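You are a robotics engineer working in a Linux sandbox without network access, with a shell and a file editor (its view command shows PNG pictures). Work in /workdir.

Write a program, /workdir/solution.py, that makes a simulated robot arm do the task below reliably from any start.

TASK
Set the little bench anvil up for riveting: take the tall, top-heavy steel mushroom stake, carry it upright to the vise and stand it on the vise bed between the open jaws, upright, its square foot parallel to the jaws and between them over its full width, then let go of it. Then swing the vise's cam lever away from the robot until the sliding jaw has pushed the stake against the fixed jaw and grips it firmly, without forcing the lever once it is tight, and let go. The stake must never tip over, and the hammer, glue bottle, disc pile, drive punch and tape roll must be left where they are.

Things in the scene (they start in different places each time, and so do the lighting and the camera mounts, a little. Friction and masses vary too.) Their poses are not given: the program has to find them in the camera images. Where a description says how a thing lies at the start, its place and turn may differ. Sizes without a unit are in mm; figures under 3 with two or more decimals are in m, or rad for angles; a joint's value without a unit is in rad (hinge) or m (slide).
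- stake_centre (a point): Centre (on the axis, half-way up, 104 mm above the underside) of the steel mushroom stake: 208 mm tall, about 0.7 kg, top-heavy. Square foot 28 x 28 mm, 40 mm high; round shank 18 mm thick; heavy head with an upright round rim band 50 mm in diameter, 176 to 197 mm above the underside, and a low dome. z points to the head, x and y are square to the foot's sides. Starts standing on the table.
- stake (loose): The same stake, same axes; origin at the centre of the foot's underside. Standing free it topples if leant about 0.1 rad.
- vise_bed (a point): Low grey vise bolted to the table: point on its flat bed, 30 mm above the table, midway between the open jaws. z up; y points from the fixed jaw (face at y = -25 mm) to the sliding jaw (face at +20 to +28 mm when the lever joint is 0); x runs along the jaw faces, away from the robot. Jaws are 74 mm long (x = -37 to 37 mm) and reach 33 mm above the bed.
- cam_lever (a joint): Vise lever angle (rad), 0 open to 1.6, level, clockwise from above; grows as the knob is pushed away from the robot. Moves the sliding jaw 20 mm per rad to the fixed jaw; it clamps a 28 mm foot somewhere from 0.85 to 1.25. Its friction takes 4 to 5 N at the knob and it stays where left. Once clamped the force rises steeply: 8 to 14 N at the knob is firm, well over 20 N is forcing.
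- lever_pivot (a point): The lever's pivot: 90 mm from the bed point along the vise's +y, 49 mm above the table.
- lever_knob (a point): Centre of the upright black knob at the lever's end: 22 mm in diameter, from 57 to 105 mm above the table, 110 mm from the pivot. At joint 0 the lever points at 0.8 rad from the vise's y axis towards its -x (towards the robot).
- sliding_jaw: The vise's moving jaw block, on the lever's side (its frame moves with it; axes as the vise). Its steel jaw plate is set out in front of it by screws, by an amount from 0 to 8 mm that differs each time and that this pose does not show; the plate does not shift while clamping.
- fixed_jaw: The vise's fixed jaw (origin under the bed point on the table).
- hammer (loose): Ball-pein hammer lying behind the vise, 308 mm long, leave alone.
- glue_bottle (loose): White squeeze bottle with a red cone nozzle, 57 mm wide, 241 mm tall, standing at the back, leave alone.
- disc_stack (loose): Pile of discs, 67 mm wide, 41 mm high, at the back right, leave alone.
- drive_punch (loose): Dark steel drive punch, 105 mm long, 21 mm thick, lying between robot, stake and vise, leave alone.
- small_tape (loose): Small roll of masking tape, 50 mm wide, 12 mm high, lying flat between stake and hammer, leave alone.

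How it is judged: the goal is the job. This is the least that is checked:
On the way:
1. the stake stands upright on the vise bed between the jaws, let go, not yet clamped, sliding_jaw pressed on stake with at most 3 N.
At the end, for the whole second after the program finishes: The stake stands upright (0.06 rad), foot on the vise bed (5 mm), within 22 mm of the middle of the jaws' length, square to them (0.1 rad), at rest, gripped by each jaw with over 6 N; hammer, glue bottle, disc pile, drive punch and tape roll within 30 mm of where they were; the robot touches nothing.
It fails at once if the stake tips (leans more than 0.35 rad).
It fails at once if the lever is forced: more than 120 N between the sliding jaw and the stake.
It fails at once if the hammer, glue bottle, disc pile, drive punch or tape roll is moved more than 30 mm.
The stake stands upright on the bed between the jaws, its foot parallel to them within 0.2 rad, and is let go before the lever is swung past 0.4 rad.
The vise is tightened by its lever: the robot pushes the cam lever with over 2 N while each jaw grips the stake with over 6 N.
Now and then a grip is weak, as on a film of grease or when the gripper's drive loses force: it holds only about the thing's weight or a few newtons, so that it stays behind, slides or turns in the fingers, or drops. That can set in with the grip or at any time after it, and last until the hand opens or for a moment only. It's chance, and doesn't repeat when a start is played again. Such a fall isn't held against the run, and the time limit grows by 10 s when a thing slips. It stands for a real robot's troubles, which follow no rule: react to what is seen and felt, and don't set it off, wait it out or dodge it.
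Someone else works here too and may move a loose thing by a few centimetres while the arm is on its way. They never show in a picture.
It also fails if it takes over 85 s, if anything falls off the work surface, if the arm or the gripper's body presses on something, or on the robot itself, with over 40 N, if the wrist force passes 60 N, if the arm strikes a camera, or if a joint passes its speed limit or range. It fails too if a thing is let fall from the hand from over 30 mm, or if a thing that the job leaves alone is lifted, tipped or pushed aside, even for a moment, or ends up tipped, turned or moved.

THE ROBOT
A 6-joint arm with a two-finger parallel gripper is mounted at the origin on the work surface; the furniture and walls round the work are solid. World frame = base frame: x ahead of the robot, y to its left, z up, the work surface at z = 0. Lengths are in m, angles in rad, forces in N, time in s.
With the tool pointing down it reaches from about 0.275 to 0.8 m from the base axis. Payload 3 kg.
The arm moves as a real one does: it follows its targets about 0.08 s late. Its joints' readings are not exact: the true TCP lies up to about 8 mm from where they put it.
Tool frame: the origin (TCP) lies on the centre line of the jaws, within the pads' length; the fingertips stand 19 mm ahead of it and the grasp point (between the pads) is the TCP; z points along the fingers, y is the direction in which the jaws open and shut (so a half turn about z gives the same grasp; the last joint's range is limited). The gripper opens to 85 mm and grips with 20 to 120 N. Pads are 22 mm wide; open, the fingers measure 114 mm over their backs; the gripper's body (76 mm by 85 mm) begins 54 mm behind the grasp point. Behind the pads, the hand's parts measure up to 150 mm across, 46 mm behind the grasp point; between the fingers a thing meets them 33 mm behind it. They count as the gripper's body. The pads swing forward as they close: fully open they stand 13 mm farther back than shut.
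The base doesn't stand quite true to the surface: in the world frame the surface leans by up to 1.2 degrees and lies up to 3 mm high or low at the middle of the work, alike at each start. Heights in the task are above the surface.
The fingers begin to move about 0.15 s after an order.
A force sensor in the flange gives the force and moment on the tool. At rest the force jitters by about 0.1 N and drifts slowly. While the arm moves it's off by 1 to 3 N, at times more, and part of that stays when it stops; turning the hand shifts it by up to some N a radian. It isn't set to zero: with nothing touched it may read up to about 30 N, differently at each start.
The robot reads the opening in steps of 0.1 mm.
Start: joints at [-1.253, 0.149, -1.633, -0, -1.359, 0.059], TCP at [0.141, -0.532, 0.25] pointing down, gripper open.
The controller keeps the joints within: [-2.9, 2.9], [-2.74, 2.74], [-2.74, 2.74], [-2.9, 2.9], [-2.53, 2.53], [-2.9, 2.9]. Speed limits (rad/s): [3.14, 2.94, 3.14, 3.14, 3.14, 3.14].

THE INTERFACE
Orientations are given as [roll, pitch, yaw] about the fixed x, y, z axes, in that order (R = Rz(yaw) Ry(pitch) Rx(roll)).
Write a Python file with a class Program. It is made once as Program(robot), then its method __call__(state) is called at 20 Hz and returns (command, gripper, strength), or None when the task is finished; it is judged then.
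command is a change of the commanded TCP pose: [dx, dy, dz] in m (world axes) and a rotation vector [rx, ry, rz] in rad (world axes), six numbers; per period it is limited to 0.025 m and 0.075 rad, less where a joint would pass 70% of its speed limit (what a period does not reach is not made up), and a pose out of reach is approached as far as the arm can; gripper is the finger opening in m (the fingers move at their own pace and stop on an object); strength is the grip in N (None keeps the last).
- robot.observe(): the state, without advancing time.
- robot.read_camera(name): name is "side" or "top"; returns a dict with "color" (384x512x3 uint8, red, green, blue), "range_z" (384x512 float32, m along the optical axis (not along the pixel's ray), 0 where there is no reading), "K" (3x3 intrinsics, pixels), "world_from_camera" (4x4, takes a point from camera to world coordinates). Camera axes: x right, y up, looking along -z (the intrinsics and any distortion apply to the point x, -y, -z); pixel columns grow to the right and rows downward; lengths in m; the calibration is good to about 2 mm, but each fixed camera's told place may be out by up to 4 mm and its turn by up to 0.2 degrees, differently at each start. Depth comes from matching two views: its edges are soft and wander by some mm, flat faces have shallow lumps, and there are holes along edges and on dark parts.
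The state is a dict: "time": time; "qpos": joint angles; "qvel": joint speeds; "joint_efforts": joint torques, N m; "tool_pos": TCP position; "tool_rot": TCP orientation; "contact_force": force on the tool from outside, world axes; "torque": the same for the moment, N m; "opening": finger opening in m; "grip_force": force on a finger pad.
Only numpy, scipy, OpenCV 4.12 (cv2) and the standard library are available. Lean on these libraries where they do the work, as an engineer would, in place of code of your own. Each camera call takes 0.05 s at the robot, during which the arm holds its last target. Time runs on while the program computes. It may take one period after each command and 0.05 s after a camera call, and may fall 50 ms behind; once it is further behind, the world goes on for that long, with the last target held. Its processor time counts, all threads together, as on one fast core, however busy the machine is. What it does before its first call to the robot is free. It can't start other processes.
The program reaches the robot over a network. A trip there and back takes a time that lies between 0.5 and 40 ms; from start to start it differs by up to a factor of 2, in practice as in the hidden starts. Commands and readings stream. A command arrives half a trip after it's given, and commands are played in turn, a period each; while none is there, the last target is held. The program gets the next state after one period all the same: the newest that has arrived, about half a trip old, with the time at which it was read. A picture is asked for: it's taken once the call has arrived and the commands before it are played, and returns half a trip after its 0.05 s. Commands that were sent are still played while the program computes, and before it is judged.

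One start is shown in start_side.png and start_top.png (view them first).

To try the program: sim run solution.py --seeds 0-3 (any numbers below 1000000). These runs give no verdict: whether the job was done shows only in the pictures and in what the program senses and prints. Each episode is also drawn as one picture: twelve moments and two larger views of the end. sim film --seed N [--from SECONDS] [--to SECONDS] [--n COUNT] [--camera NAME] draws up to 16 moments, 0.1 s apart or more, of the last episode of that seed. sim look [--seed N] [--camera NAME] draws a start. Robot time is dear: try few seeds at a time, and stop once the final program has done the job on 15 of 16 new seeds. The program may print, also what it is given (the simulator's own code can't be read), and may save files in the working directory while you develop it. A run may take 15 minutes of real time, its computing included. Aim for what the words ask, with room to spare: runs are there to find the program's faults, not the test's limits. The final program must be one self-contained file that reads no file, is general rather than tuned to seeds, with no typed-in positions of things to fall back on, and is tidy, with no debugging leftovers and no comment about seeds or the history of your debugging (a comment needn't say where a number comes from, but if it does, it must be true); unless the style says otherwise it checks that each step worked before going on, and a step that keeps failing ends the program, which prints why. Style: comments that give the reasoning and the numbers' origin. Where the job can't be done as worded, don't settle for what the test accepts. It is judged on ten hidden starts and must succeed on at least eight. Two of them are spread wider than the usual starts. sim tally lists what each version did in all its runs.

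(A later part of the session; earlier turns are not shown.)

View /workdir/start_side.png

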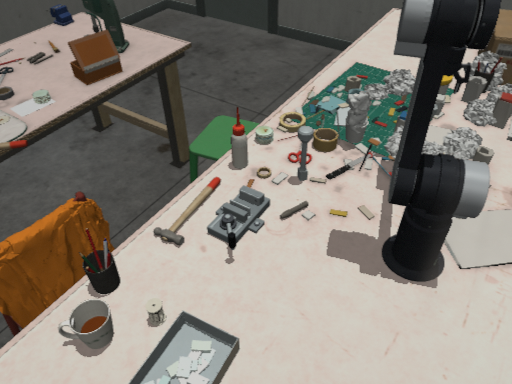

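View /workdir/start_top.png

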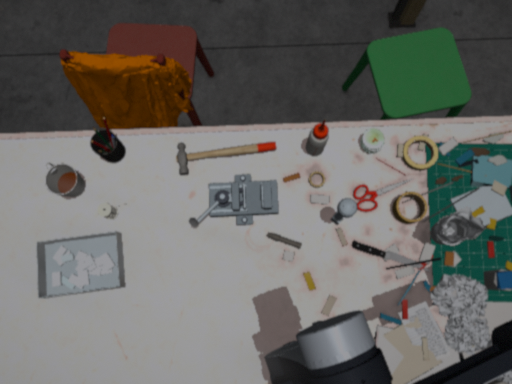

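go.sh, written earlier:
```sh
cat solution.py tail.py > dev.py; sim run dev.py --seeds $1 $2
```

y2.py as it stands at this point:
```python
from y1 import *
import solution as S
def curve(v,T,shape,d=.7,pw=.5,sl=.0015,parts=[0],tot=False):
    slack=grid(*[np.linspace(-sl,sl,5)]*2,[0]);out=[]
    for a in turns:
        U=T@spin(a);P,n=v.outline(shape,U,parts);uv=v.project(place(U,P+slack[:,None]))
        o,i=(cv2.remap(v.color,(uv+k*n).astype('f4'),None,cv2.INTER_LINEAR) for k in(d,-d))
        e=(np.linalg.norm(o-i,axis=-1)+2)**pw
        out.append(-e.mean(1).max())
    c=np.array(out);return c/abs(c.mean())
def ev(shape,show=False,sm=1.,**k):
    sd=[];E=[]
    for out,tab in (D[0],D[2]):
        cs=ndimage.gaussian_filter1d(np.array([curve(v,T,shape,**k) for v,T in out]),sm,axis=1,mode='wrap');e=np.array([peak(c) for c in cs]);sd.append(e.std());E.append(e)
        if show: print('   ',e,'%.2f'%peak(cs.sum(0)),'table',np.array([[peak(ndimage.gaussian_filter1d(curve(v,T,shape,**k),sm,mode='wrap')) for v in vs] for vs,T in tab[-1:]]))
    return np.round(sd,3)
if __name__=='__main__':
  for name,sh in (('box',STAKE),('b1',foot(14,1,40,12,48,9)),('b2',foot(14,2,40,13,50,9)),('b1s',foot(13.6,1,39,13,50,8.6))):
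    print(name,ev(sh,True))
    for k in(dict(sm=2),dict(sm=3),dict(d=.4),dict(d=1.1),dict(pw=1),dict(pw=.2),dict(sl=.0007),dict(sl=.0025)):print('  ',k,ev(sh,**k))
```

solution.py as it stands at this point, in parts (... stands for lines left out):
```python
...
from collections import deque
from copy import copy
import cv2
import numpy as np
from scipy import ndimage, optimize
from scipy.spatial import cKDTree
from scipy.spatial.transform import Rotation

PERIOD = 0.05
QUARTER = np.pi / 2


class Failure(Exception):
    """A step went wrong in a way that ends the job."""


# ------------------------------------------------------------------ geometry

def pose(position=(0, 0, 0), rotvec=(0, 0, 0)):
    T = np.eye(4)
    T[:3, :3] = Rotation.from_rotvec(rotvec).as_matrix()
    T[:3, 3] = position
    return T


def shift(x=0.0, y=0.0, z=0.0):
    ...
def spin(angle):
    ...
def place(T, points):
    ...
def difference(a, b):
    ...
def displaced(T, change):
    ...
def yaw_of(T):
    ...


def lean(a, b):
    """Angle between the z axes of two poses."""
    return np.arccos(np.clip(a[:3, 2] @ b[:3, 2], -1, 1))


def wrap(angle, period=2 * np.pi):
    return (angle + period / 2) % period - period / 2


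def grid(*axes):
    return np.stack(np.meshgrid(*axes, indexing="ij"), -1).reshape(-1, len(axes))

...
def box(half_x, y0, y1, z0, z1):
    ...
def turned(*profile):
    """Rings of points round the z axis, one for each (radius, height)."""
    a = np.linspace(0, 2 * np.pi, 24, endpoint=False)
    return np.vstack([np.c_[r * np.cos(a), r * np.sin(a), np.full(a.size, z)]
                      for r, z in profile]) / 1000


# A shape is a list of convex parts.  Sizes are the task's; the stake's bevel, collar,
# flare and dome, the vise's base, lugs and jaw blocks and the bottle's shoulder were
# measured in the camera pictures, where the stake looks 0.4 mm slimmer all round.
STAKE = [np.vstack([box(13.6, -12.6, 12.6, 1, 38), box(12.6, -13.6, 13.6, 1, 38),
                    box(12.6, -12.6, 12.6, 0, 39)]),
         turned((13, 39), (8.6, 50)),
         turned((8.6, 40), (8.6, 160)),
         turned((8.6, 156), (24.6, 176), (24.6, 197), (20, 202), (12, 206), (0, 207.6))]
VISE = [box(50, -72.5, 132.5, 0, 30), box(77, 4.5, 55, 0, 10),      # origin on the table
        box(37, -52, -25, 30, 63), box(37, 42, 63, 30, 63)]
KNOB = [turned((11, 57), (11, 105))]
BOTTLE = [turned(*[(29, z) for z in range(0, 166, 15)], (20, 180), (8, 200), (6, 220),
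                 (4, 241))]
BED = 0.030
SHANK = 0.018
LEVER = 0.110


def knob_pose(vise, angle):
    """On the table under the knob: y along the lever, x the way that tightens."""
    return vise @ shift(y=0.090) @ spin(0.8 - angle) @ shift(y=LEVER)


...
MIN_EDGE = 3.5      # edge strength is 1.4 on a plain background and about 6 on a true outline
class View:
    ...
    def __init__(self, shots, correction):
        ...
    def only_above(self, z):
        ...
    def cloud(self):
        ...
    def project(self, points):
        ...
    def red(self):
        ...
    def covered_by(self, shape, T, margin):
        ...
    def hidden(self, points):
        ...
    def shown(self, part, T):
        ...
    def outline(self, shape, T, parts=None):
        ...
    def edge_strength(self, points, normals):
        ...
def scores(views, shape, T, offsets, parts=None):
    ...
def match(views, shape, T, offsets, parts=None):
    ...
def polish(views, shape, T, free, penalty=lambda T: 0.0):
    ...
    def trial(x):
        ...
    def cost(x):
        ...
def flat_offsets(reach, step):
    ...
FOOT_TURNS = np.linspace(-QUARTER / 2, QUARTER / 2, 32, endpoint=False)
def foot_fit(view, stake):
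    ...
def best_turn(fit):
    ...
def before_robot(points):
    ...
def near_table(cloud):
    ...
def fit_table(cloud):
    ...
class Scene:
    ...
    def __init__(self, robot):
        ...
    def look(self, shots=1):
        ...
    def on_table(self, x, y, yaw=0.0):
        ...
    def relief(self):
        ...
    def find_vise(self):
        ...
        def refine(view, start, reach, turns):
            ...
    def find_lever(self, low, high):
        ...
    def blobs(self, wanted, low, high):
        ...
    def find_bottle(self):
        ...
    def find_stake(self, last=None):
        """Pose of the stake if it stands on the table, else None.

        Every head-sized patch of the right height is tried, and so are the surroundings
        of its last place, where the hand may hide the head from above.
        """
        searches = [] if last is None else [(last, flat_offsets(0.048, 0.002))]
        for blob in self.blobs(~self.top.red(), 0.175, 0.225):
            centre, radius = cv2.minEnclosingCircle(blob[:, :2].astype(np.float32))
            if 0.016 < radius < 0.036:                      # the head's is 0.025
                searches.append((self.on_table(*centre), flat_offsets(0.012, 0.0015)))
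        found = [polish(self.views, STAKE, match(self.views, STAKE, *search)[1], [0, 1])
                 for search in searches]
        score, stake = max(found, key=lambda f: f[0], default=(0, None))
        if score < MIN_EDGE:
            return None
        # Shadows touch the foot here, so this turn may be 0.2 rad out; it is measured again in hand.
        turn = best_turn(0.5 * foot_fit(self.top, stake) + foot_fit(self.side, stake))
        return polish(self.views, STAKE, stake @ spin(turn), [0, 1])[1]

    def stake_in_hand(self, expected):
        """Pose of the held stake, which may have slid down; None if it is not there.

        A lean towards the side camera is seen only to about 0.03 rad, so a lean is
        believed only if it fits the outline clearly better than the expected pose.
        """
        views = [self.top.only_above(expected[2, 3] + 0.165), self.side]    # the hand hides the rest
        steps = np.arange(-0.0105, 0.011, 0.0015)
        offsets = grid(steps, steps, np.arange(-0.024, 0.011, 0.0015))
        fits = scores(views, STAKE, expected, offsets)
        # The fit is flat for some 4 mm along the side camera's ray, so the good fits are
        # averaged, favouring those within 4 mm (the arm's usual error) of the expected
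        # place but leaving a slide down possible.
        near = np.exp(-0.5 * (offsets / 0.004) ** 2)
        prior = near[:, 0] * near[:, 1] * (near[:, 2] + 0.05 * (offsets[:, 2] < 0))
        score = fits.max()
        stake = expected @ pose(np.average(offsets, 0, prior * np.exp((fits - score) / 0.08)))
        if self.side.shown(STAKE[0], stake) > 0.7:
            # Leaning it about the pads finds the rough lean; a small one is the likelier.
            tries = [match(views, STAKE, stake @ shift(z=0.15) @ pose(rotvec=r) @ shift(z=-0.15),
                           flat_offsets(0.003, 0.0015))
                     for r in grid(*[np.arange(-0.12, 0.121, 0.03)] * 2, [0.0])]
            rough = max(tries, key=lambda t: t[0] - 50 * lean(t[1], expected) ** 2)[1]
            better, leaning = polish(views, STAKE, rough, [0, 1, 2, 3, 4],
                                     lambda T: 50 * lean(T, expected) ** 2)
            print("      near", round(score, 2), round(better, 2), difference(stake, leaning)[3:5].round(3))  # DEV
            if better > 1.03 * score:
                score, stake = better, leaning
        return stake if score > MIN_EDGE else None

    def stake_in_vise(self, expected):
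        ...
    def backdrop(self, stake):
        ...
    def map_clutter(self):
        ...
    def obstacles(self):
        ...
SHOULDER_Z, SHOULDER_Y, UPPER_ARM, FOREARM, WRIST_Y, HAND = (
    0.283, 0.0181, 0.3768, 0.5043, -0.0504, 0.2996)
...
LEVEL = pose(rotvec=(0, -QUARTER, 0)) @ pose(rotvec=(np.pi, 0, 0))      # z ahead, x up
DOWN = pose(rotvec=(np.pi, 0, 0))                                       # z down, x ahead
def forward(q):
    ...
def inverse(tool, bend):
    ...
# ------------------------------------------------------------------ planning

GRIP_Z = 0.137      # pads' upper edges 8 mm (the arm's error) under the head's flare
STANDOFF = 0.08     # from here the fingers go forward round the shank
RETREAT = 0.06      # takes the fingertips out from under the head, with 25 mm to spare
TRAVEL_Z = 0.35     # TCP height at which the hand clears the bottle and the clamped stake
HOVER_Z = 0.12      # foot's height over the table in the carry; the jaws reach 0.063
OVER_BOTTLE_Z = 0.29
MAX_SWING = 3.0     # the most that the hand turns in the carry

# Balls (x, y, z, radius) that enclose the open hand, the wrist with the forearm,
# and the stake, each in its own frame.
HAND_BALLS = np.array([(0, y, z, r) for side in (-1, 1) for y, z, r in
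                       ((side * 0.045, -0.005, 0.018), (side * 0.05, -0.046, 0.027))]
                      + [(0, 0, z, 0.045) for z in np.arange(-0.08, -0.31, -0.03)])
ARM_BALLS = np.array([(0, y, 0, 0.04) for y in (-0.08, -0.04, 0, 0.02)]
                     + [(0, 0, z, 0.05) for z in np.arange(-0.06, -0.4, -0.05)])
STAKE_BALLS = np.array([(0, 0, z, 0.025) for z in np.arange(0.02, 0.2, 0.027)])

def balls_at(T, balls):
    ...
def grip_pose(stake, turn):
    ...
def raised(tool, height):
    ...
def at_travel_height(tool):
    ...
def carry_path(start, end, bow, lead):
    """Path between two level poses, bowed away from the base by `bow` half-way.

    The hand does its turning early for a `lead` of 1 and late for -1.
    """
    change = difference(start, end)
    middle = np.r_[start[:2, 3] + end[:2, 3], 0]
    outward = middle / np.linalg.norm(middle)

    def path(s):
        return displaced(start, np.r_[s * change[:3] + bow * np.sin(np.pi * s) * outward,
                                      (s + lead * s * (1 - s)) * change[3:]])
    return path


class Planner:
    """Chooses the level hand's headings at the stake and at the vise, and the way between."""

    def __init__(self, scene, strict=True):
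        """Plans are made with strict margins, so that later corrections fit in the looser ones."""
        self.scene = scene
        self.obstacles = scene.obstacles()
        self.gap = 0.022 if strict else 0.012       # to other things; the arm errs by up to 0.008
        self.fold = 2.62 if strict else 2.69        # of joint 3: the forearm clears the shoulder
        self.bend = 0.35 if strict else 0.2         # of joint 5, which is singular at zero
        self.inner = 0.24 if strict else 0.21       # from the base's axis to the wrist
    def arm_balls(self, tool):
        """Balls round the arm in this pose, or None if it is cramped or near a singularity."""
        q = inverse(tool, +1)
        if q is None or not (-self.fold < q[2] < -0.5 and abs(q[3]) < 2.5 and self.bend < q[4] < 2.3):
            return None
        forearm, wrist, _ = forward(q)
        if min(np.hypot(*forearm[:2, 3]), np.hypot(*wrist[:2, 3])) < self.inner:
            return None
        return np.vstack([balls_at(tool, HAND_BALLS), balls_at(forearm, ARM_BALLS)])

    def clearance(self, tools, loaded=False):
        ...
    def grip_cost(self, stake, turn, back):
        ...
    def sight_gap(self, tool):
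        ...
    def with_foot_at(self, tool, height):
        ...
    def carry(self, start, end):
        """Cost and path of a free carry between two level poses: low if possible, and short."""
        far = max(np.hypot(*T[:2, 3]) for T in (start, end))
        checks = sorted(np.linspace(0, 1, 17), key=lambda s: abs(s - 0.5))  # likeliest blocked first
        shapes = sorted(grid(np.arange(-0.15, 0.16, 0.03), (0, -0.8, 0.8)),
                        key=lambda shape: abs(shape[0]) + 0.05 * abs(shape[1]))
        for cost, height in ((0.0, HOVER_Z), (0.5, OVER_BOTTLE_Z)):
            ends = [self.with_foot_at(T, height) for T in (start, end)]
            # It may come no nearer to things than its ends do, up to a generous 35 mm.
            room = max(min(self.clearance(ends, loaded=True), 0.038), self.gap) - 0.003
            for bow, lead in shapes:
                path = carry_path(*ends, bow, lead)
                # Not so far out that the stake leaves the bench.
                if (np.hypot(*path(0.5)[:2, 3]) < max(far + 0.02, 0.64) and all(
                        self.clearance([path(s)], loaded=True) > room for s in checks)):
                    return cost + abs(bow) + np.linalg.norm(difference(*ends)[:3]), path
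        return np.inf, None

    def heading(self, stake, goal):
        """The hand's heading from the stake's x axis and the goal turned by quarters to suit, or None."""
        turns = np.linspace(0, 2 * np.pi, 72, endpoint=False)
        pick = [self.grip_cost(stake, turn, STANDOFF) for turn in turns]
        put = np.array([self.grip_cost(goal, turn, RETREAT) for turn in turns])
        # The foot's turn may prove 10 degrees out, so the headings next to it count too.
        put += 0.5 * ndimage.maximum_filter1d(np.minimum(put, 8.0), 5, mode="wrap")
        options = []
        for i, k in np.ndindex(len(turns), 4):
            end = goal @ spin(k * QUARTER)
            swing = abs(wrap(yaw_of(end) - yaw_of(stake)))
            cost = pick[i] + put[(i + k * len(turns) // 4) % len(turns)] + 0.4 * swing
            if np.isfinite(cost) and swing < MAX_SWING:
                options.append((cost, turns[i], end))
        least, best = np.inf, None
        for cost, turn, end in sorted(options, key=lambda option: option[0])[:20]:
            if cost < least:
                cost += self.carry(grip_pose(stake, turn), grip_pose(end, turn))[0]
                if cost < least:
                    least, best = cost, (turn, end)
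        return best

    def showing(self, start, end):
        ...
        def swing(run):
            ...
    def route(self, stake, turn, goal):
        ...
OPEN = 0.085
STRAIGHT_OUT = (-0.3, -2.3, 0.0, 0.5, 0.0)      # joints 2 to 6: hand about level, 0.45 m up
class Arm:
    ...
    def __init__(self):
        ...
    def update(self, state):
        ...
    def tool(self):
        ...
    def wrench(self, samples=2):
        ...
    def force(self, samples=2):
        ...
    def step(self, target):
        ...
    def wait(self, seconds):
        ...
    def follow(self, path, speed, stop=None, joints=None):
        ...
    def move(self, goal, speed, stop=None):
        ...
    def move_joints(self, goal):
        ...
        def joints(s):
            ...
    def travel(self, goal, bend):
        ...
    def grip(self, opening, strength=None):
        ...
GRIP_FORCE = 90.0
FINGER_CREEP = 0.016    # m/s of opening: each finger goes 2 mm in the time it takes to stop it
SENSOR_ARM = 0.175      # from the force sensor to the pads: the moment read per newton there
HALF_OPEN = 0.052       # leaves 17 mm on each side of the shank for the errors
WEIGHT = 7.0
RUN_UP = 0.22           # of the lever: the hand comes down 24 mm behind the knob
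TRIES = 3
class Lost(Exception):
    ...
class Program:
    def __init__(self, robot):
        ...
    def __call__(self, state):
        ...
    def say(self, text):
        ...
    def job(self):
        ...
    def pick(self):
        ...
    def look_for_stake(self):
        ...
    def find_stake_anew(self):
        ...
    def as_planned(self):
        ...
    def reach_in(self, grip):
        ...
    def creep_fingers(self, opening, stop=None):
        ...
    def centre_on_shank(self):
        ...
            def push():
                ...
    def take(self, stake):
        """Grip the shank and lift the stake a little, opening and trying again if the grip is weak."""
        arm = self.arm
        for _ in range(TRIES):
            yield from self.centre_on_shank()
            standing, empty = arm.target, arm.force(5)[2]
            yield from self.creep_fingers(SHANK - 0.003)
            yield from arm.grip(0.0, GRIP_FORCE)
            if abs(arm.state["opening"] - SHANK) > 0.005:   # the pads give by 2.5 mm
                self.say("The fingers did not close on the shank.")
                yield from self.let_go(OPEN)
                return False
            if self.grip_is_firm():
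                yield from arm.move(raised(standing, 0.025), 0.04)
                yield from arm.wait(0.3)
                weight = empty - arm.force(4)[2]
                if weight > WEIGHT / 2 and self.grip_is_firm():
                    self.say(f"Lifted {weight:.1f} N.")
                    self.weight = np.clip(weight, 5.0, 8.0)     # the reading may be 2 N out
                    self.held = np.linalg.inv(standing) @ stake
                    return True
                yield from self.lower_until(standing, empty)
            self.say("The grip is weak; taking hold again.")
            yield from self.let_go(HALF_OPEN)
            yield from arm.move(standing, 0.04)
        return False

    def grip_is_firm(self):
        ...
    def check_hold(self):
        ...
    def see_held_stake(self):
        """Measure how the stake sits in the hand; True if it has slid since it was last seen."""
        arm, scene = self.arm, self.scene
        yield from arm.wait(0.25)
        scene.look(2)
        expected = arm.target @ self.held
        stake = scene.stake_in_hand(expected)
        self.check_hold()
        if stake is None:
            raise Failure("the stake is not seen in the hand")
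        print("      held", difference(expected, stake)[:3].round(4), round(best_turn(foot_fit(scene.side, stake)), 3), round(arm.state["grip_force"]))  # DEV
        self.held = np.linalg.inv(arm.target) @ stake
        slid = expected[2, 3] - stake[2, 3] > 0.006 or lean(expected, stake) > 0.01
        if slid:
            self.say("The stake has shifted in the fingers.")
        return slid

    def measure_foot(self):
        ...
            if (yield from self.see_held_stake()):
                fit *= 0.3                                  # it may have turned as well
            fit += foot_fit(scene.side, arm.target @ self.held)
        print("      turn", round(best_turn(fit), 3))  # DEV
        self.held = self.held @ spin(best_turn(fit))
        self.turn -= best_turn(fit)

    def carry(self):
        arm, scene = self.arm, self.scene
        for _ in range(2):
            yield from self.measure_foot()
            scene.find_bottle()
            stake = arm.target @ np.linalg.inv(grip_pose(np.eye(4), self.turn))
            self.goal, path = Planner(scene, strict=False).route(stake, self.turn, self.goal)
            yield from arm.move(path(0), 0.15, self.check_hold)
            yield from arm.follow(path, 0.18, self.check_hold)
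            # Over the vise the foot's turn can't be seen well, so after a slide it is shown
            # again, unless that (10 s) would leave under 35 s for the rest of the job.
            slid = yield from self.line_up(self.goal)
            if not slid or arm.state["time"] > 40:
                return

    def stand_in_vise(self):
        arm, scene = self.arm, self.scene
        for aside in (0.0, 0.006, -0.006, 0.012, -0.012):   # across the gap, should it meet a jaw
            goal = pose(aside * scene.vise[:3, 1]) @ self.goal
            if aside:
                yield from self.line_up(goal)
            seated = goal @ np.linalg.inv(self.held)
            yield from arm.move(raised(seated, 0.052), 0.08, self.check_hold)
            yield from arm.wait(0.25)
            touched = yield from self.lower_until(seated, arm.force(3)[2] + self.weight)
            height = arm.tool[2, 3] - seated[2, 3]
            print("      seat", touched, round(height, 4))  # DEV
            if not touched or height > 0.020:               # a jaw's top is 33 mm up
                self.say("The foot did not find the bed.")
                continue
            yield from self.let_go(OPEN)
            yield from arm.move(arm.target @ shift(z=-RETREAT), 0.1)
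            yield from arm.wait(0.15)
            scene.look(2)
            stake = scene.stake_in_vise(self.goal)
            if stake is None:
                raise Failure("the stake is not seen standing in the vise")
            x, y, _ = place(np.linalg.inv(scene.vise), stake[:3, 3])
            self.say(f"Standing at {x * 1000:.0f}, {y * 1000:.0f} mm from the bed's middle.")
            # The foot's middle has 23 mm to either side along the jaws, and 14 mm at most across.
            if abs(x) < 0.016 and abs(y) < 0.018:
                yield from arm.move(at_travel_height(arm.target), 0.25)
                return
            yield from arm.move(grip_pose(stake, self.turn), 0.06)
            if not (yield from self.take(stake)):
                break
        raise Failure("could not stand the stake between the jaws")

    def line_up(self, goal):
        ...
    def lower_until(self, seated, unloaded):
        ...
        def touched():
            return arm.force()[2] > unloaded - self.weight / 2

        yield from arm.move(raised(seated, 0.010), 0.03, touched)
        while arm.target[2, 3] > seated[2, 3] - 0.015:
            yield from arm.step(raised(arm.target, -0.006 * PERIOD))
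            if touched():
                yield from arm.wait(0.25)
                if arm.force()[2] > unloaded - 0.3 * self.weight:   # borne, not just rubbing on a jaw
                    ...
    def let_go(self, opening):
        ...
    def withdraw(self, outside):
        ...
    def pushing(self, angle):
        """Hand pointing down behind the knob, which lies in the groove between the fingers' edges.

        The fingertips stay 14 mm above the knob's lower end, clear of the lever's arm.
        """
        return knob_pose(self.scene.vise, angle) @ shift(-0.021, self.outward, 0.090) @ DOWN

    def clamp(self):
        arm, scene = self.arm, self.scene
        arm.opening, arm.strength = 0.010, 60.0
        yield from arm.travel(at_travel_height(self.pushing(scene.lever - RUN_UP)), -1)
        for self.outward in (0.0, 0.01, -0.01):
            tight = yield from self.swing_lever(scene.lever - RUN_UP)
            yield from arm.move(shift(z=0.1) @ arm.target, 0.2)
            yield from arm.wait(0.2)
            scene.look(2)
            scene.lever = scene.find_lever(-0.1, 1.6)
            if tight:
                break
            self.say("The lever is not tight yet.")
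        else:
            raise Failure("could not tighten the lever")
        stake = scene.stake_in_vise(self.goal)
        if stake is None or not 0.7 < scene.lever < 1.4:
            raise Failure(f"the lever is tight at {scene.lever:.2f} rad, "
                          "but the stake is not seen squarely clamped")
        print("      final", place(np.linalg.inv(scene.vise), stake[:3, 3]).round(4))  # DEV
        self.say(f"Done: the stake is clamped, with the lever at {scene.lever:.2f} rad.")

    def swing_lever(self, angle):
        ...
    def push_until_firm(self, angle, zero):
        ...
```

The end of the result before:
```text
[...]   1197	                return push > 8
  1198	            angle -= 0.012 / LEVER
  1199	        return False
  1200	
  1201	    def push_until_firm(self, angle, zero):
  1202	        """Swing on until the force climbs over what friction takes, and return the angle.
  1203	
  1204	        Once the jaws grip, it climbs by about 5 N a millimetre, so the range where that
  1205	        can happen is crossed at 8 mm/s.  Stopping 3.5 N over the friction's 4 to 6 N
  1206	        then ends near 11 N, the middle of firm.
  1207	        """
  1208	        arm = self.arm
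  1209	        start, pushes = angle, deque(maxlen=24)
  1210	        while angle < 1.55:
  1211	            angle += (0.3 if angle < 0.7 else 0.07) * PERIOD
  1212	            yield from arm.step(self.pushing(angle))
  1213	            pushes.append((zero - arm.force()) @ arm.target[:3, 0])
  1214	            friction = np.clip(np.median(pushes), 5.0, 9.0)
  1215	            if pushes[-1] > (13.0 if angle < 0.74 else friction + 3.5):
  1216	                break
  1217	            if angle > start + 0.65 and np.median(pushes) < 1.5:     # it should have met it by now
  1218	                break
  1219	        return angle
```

```bash
cd /workdir && cat -n solution.py | sed -n '826,952p'; cat go.sh tail.py; sim tally | tail -30
```

```text
   826	
   827	    def grip(self, opening, strength=None):
   828	        """Order an opening and wait until the fingers have come to rest."""
   829	        self.opening, self.strength = opening, strength or self.strength
   830	        yield from self.wait(0.25)
   831	        for _ in range(30):
   832	            before = self.state["opening"]
   833	            yield from self.wait(0.1)
   834	            if abs(self.state["opening"] - before) < 0.0003:
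   835	                return
   836	
   837	
   838	# ------------------------------------------------------------------- the job
   839	
   840	GRIP_FORCE = 90.0
   841	FINGER_CREEP = 0.016    # m/s of opening: each finger goes 2 mm in the time it takes to stop it
   842	SENSOR_ARM = 0.175      # from the force sensor to the pads: the moment read per newton there
   843	HALF_OPEN = 0.052       # leaves 17 mm on each side of the shank for the errors
   844	WEIGHT = 7.0
   845	RUN_UP = 0.22           # of the lever: the hand comes down 24 mm behind the knob
   846	TRIES = 3
   847	
   848	
   849	class Lost(Exception):
   850	    """The stake is no longer in the hand."""
   851	
   852	
   853	class Program:
   854	    def __init__(self, robot):
   855	        self.robot = robot
   856	        self.arm = Arm()
   857	        self.scene = None
   858	        self.turn = None        # the hand's heading from the stake's x axis
   859	        self.goal = None        # the stake's pose in the vise
   860	        self.held = None        # the stake's pose in the tool frame
   861	        self.weight = WEIGHT
   862	        self.outward = 0.0      # the hand's shift along the lever, tried if it misses the knob
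   863	        self.steps = self.job()
   864	
   865	    def __call__(self, state):
   866	        self.arm.update(state)
   867	        try:
   868	            return next(self.steps, None)
   869	        except Failure as failure:
   870	            self.say(f"Stopped: {failure}.")
   871	            return None
   872	
   873	    def say(self, text):
   874	        print(f"{self.arm.state['time']:5.1f} s  {text}")
   875	
   876	    def job(self):
   877	        self.scene = scene = Scene(self.robot)
   878	        # Midway between the fixed jaw and the sliding jaw's plate at its middle setting.
   879	        self.goal = scene.vise @ shift(y=(-0.025 + 0.024 - 0.020 * scene.lever) / 2, z=BED)
   880	        yield from self.arm.move(at_travel_height(self.arm.target), 0.25)
   881	        for _ in range(TRIES):
   882	            try:
   883	                yield from self.pick()
   884	                yield from self.carry()
   885	                yield from self.stand_in_vise()
   886	                break
   887	            except Lost:
   888	                self.say("The stake has slipped out of the hand.")
   889	                yield from self.withdraw(self.arm.target @ shift(z=-RETREAT))
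   890	                self.find_stake_anew()
   891	        else:
   892	            raise Failure("the stake keeps slipping")
   893	        yield from self.clamp()
   894	
   895	    # Taking the stake
   896	
   897	    def pick(self):
   898	        arm, scene = self.arm, self.scene
   899	        for _ in range(2 * TRIES):
   900	            plan = (Planner(scene).heading(scene.stake, self.goal)
   901	                    or Planner(scene, strict=False).heading(scene.stake, self.goal))
   902	            if plan is None:
   903	                raise Failure("no way to take the stake and put it in the vise without a collision")
   904	            self.turn, self.goal = plan
   905	            grip = grip_pose(scene.stake, self.turn)
   906	            outside = grip @ shift(z=-STANDOFF)
   907	            yield from arm.travel(at_travel_height(outside), +1)
   908	            if self.as_planned():
   909	                yield from arm.move(outside, 0.25)
   910	                if (yield from self.reach_in(grip)) and (yield from self.take(scene.stake)):
   911	                    return
   912	                yield from self.withdraw(outside)
   913	            self.find_stake_anew()
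   914	        raise Failure("could not get hold of the stake")
   915	
   916	    def look_for_stake(self):
   917	        self.scene.look()
   918	        self.scene.find_bottle()
   919	        return self.scene.find_stake(self.scene.stake)
   920	
   921	    def find_stake_anew(self):
   922	        self.scene.stake = self.look_for_stake()
   923	        if self.scene.stake is None:
   924	            raise Failure("the stake is no longer seen standing on the table")
   925	
   926	    def as_planned(self):
   927	        """Look again: someone may have moved the stake, or the bottle into the hand's way."""
   928	        stake, planned = self.look_for_stake(), self.scene.stake
   929	        if stake is None or np.linalg.norm(stake[:2, 3] - planned[:2, 3]) > 0.005:
   930	            self.say("The stake is not where it was.")
   931	            return False
   932	        grip = grip_pose(planned, self.turn)
   933	        planner = Planner(self.scene, strict=False)
   934	        return planner.clearance([grip @ shift(z=-STANDOFF), grip]) > planner.gap
   935	
   936	    def reach_in(self, grip):
   937	        for back in (STANDOFF / 2, 0.0):
   938	            if not self.as_planned():
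   939	                return False
   940	            yield from self.arm.move(grip @ shift(z=-back), 0.08)
   941	        return self.as_planned()
   942	
   943	    def creep_fingers(self, opening, stop=None):
   944	        arm = self.arm
   945	        steps = int(abs(opening - arm.opening) / (FINGER_CREEP * PERIOD))
   946	        for arm.opening in np.linspace(arm.opening, opening, steps + 2)[1:]:
   947	            yield from arm.wait(PERIOD)
   948	            if stop and stop():
   949	                return False
   950	        return True
   951	
   952	    def centre_on_shank(self):
cat solution.py tail.py > dev.py; sim run dev.py --seeds $1 $2

import pickle as _pk, time as _t
_P=Program
class _R:
    def __init__(s,r,p): s.r=r;s.p=p
    def observe(s): return s.r.observe()
    def read_camera(s,n):
        c=s.r.read_camera(n); s.p.pics.append((s.p.arm.state['time'],n,c)); return c
class Program(_P):
    def __init__(s,robot):
        s.pics=[];s.log=[];super().__init__(_R(robot,s))
        np.set_printoptions(precision=4,suppress=True,linewidth=150)
    def __call__(s,st):
        try: r=super().__call__(st)
        except Exception:
            import traceback;print(traceback.format_exc());r=None
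        g=s.steps;names=[]
        while g is not None and g.gi_frame is not None: names.append(g.gi_code.co_name);g=g.gi_yieldfrom
        s.log.append(dict(st,target=s.arm.target,op=s.arm.opening,ph='/'.join(names[1:4]),held=getattr(s,'held',None),npics=len(s.pics)))
        if not hasattr(s,'fn'): s.fn='data/r_%d'%(int(_t.time()*1000)%10**8);import os;os.makedirs(s.fn);s.fn+='/';print(s.fn);s.n=0;s.k=0
        if r is None or len(s.log)%100==0:
            with open(s.fn+'_%05d'%len(s.log),'wb') as f: _pk.dump((s.log[s.n:],s.pics[s.k:]),f)
            s.n=len(s.log);s.k=len(s.pics)
        return r
versions 1-1: 12 runs
version 2, kin.py: 1 runs, on seeds 1; peak wrist force 1 N, highest fall 0 mm, largest shift of a thing to be left alone 0 mm
version 3, dev.py: 1 runs, on seeds 0; peak wrist force 15 N, highest fall 0 mm, largest shift of a thing to be left alone 1 mm
version 4, dev.py: 3 runs, on seeds 1-3; peak wrist force 10 N, highest fall 0 mm, largest shift of a thing to be left alone 1 mm
version 5, dev.py: 4 runs, on seeds 4-7; peak wrist force 15 N, highest fall 0 mm, largest shift of a thing to be left alone 1 mm
version 6, dev.py: 4 runs, on seeds 4,6,8-9; peak wrist force 16 N, highest fall 0 mm, largest shift of a thing to be left alone 1 mm
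version 7, dev.py: 4 runs, on seeds 8,10-12; peak wrist force 17 N, highest fall 0 mm, largest shift of a thing to be left alone 1 mm
version 8, dev1.py: 1 runs, on seeds 13; peak wrist force 11 N, highest fall 0 mm, largest shift of a thing to be left alone 1 mm
version 9, dev2.py: 1 runs, on seeds 14; peak wrist force 12 N, highest fall 0 mm, largest shift of a thing to be left alone 1 mm
version 10, dev1.py: 1 runs, on seeds 13; peak wrist force 8 N, highest fall 0 mm, largest shift of a thing to be left alone 1 mm
version 11, dev.py: 3 runs, on seeds 12,14-15; peak wrist force 13 N, highest fall 0 mm, largest shift of a thing to be left alone 1 mm
version 12, dev1.py: 1 runs, on seeds 16; peak wrist force 24 N, highest fall 0 mm, largest shift of a thing to be left alone 1 mm
version 13, dev.py: 2 runs, on seeds 12,17; peak wrist force 17 N, highest fall 0 mm, largest shift of a thing to be left alone 1 mm
The program as it stands hasn't run.
```

```bash
cd /workdir && sed -i '/# DEV$/d' solution.py && python3 - <<'E'
s=open('solution.py').read()
def rep(a,b):
    global s
    assert s.count(a)==1,(a,s.count(a))
    s=s.replace(a,b)
rep('''    """A step went wrong in a way that ends the job."""
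''','''    """A step went wrong in a way that ends the job."""


class Lost(Exception):
    """The stake is no longer in the hand."""
''')
rep('''TRIES = 3


class Lost(Exception):
    """The stake is no longer in the hand."""
''','''TRIES = 3
''')
rep('''def wrap(angle, period=2 * np.pi):
    return (angle + period / 2) % period - period / 2''','''def wrap(angle):
    return (angle + np.pi) % (2 * np.pi) - np.pi''')
rep('''BED = 0.030
SHANK = 0.018
LEVER = 0.110
''','''BED = 0.030         # from the task, in m: the bed's height, the shank's thickness,
SHANK = 0.018       # and the knob's distance from the lever's pivot
LEVER = 0.110
''')
rep('''OVER_BOTTLE_Z = 0.29
''','''OVER_BOTTLE_Z = 0.29    # the same where the carry must cross the bottle, which is 0.241 tall
''')
rep('''# and the stake, each in its own frame.
''','''# and the stake, each in its own frame.  The hand's follow the task's sizes; the arm's
# are estimates.
''')
rep('''GRIP_FORCE = 90.0
''','''GRIP_FORCE = 90.0       # many times the stake's weight; a steel shank comes to no harm
''')
rep('''WEIGHT = 7.0
''','''WEIGHT = 7.0            # the task's 0.7 kg, until the stake has been weighed
''')
rep('''    """Chooses the level hand's headings at the stake and at the vise, and the way between."""
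''','''    """Chooses the level hand's headings at the stake and at the vise, and the way between.

    Costs are counted in metres of detour; their weights are a matter of judgement.
    """
''')
rep('''        """The hand's heading from the stake's x axis and the goal turned by quarters to suit, or None."""''',
'''        """The best heading from the stake's x axis and quarter turn of the goal, or None."""''')
rep('''        # Shadows touch the foot here, so this turn may be 0.2 rad out; it is measured again in hand.''',
'''        # Shadows touch the foot here, so its turn may be 0.2 rad out until it is seen in the hand.''')
rep('''        views = [self.top.only_above(expected[2, 3] + 0.165), self.side]    # the hand hides the rest''',
'''        views = [self.top.only_above(expected[2, 3] + 0.165), self.side]    # only the head shows''')
rep('''        if q is None or not (-self.fold < q[2] < -0.5 and abs(q[3]) < 2.5 and self.bend < q[4] < 2.3):''',
'''        if q is None or not (-self.fold < q[2] < -0.5 and abs(q[3]) < 2.5
                             and self.bend < q[4] < 2.3):''')
rep('''        checks = sorted(np.linspace(0, 1, 17), key=lambda s: abs(s - 0.5))  # likeliest blocked first''',
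'''        checks = sorted(np.linspace(0, 1, 17), key=lambda s: abs(s - 0.5))  # the middle first''')
rep('''        """Grip the shank and lift the stake a little, opening and trying again if the grip is weak."""''',
'''        """Grip the shank and lift the stake a little; open and try again if the grip is weak."""''')
rep('''                if arm.force()[2] > unloaded - 0.3 * self.weight:   # borne, not just rubbing on a jaw''',
'''                if arm.force()[2] > unloaded - 0.3 * self.weight:   # borne, not rubbing on a jaw''')
rep('''    def stand_in_vise(self):
''','''    def stand_in_vise(self):
        """Lower the foot onto the bed by feel, let go, and see that it stands between the jaws."""
''')
rep('''    def pick(self):
''','''    def pick(self):
        """Plan the grip and take the stake, starting afresh whenever something has been moved."""
''')
rep('''    def carry(self):
        arm, scene = self.arm, self.scene
''','''    def carry(self):
        """Bring the stake over its place in the vise, upright and with its foot square to it."""
        arm, scene = self.arm, self.scene
''')
rep('''    def clamp(self):
''','''    def clamp(self):
        """Tighten the lever, then see that the stake stands and that the lever is in its range."""
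''')
rep('''        if stake is None or not 0.7 < scene.lever < 1.4:
            raise Failure(f"the lever is tight at {scene.lever:.2f} rad, "
                          "but the stake is not seen squarely clamped")
''','''        if stake is None:
            raise Failure("the lever is tight, but the stake is not seen standing in the vise")
        if not 0.7 < scene.lever < 1.4:                     # a square foot gives 0.85 to 1.25
            raise Failure(f"the lever is tight at {scene.lever:.2f} rad, which does not fit "
                          "a squarely clamped foot")
''')
open('solution.py','w').write(s)
E
awk 'length>100{print FILENAME": "FNR": "length}' solution.py; python3 -m pyflakes solution.py 2>&1 | head; grep -n -i "seed\|DEV\|open(" solution.py; python3 -c "import solution"; md5sum solution.py; sim run solution.py --seeds 100-103
```

```text
solution.py: 1121: 101
a2d229aa6797bcebb3bd2b7dddaa291e  solution.py
seed 100: ran (58.69 s, 3.75 s of it while the program computed)
  peaks (forces smoothed over 0.04 s; joint_speed as a share of its limit): {'wrist_N': 16.13, 'joint_speed': 0.43}
  printed:
     14.2 s  Lifted 7.8 N.
     33.0 s  Standing at -2, -2 mm from the bed's middle.
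     56.2 s  Pushed the knob with 12.9 N.
     57.2 s  Done: the stake is clamped, with the lever at 1.16 rad.
seed 101: ran (58.63 s, 3.78 s of it while the program computed)
  peaks (forces smoothed over 0.04 s; joint_speed as a share of its limit): {'wrist_N': 12.07, 'joint_speed': 0.47}
  printed:
     15.3 s  Lifted 7.4 N.
     33.6 s  Standing at 1, -3 mm from the bed's middle.
     56.1 s  Pushed the knob with 11.9 N.
     57.1 s  Done: the stake is clamped, with the lever at 1.14 rad.
seed 102: ran (63.38 s, 4.34 s of it while the program computed)
  peaks (forces smoothed over 0.04 s; joint_speed as a share of its limit): {'wrist_N': 12.2, 'joint_speed': 0.43}; upsets: ['stake was moved 26 mm at 8.0 s']
  printed:
      8.6 s  The stake is not where it was.
     20.4 s  Lifted 6.8 N.
     38.9 s  Standing at 2, -5 mm from the bed's middle.
     60.9 s  Pushed the knob with 10.3 N.
     61.9 s  Done: the stake is clamped, with the lever at 1.16 rad.
seed 103: ran (41.18 s, 4.54 s of it while the program computed)
  peaks (forces smoothed over 0.04 s; joint_speed as a share of its limit): {'wrist_N': 1.55, 'joint_speed': 0.48}; upsets: ['stake was moved 18 mm at 7.4 s']
  printed:
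      8.0 s  The stake is not where it was.
     23.9 s  The fingers did not close on the shank.
     29.8 s  The stake is not where it was.
     33.1 s  The stake is not where it was.
     36.4 s  The stake is not where it was.
     39.5 s  The stake is not where it was.
     39.5 s  Stopped: could not get hold of the stake.
seed 100 drawn, picture: /workdir/pics/film_42_100.png
seed 101 drawn, picture: /workdir/pics/film_42_101.png
seed 102 drawn, picture: /workdir/pics/film_42_102.png
seed 103 drawn, picture: /workdir/pics/film_42_103.png
4 run
```

View /workdir/pics/film_42_103.png

View /workdir/pics/film_42_100.png

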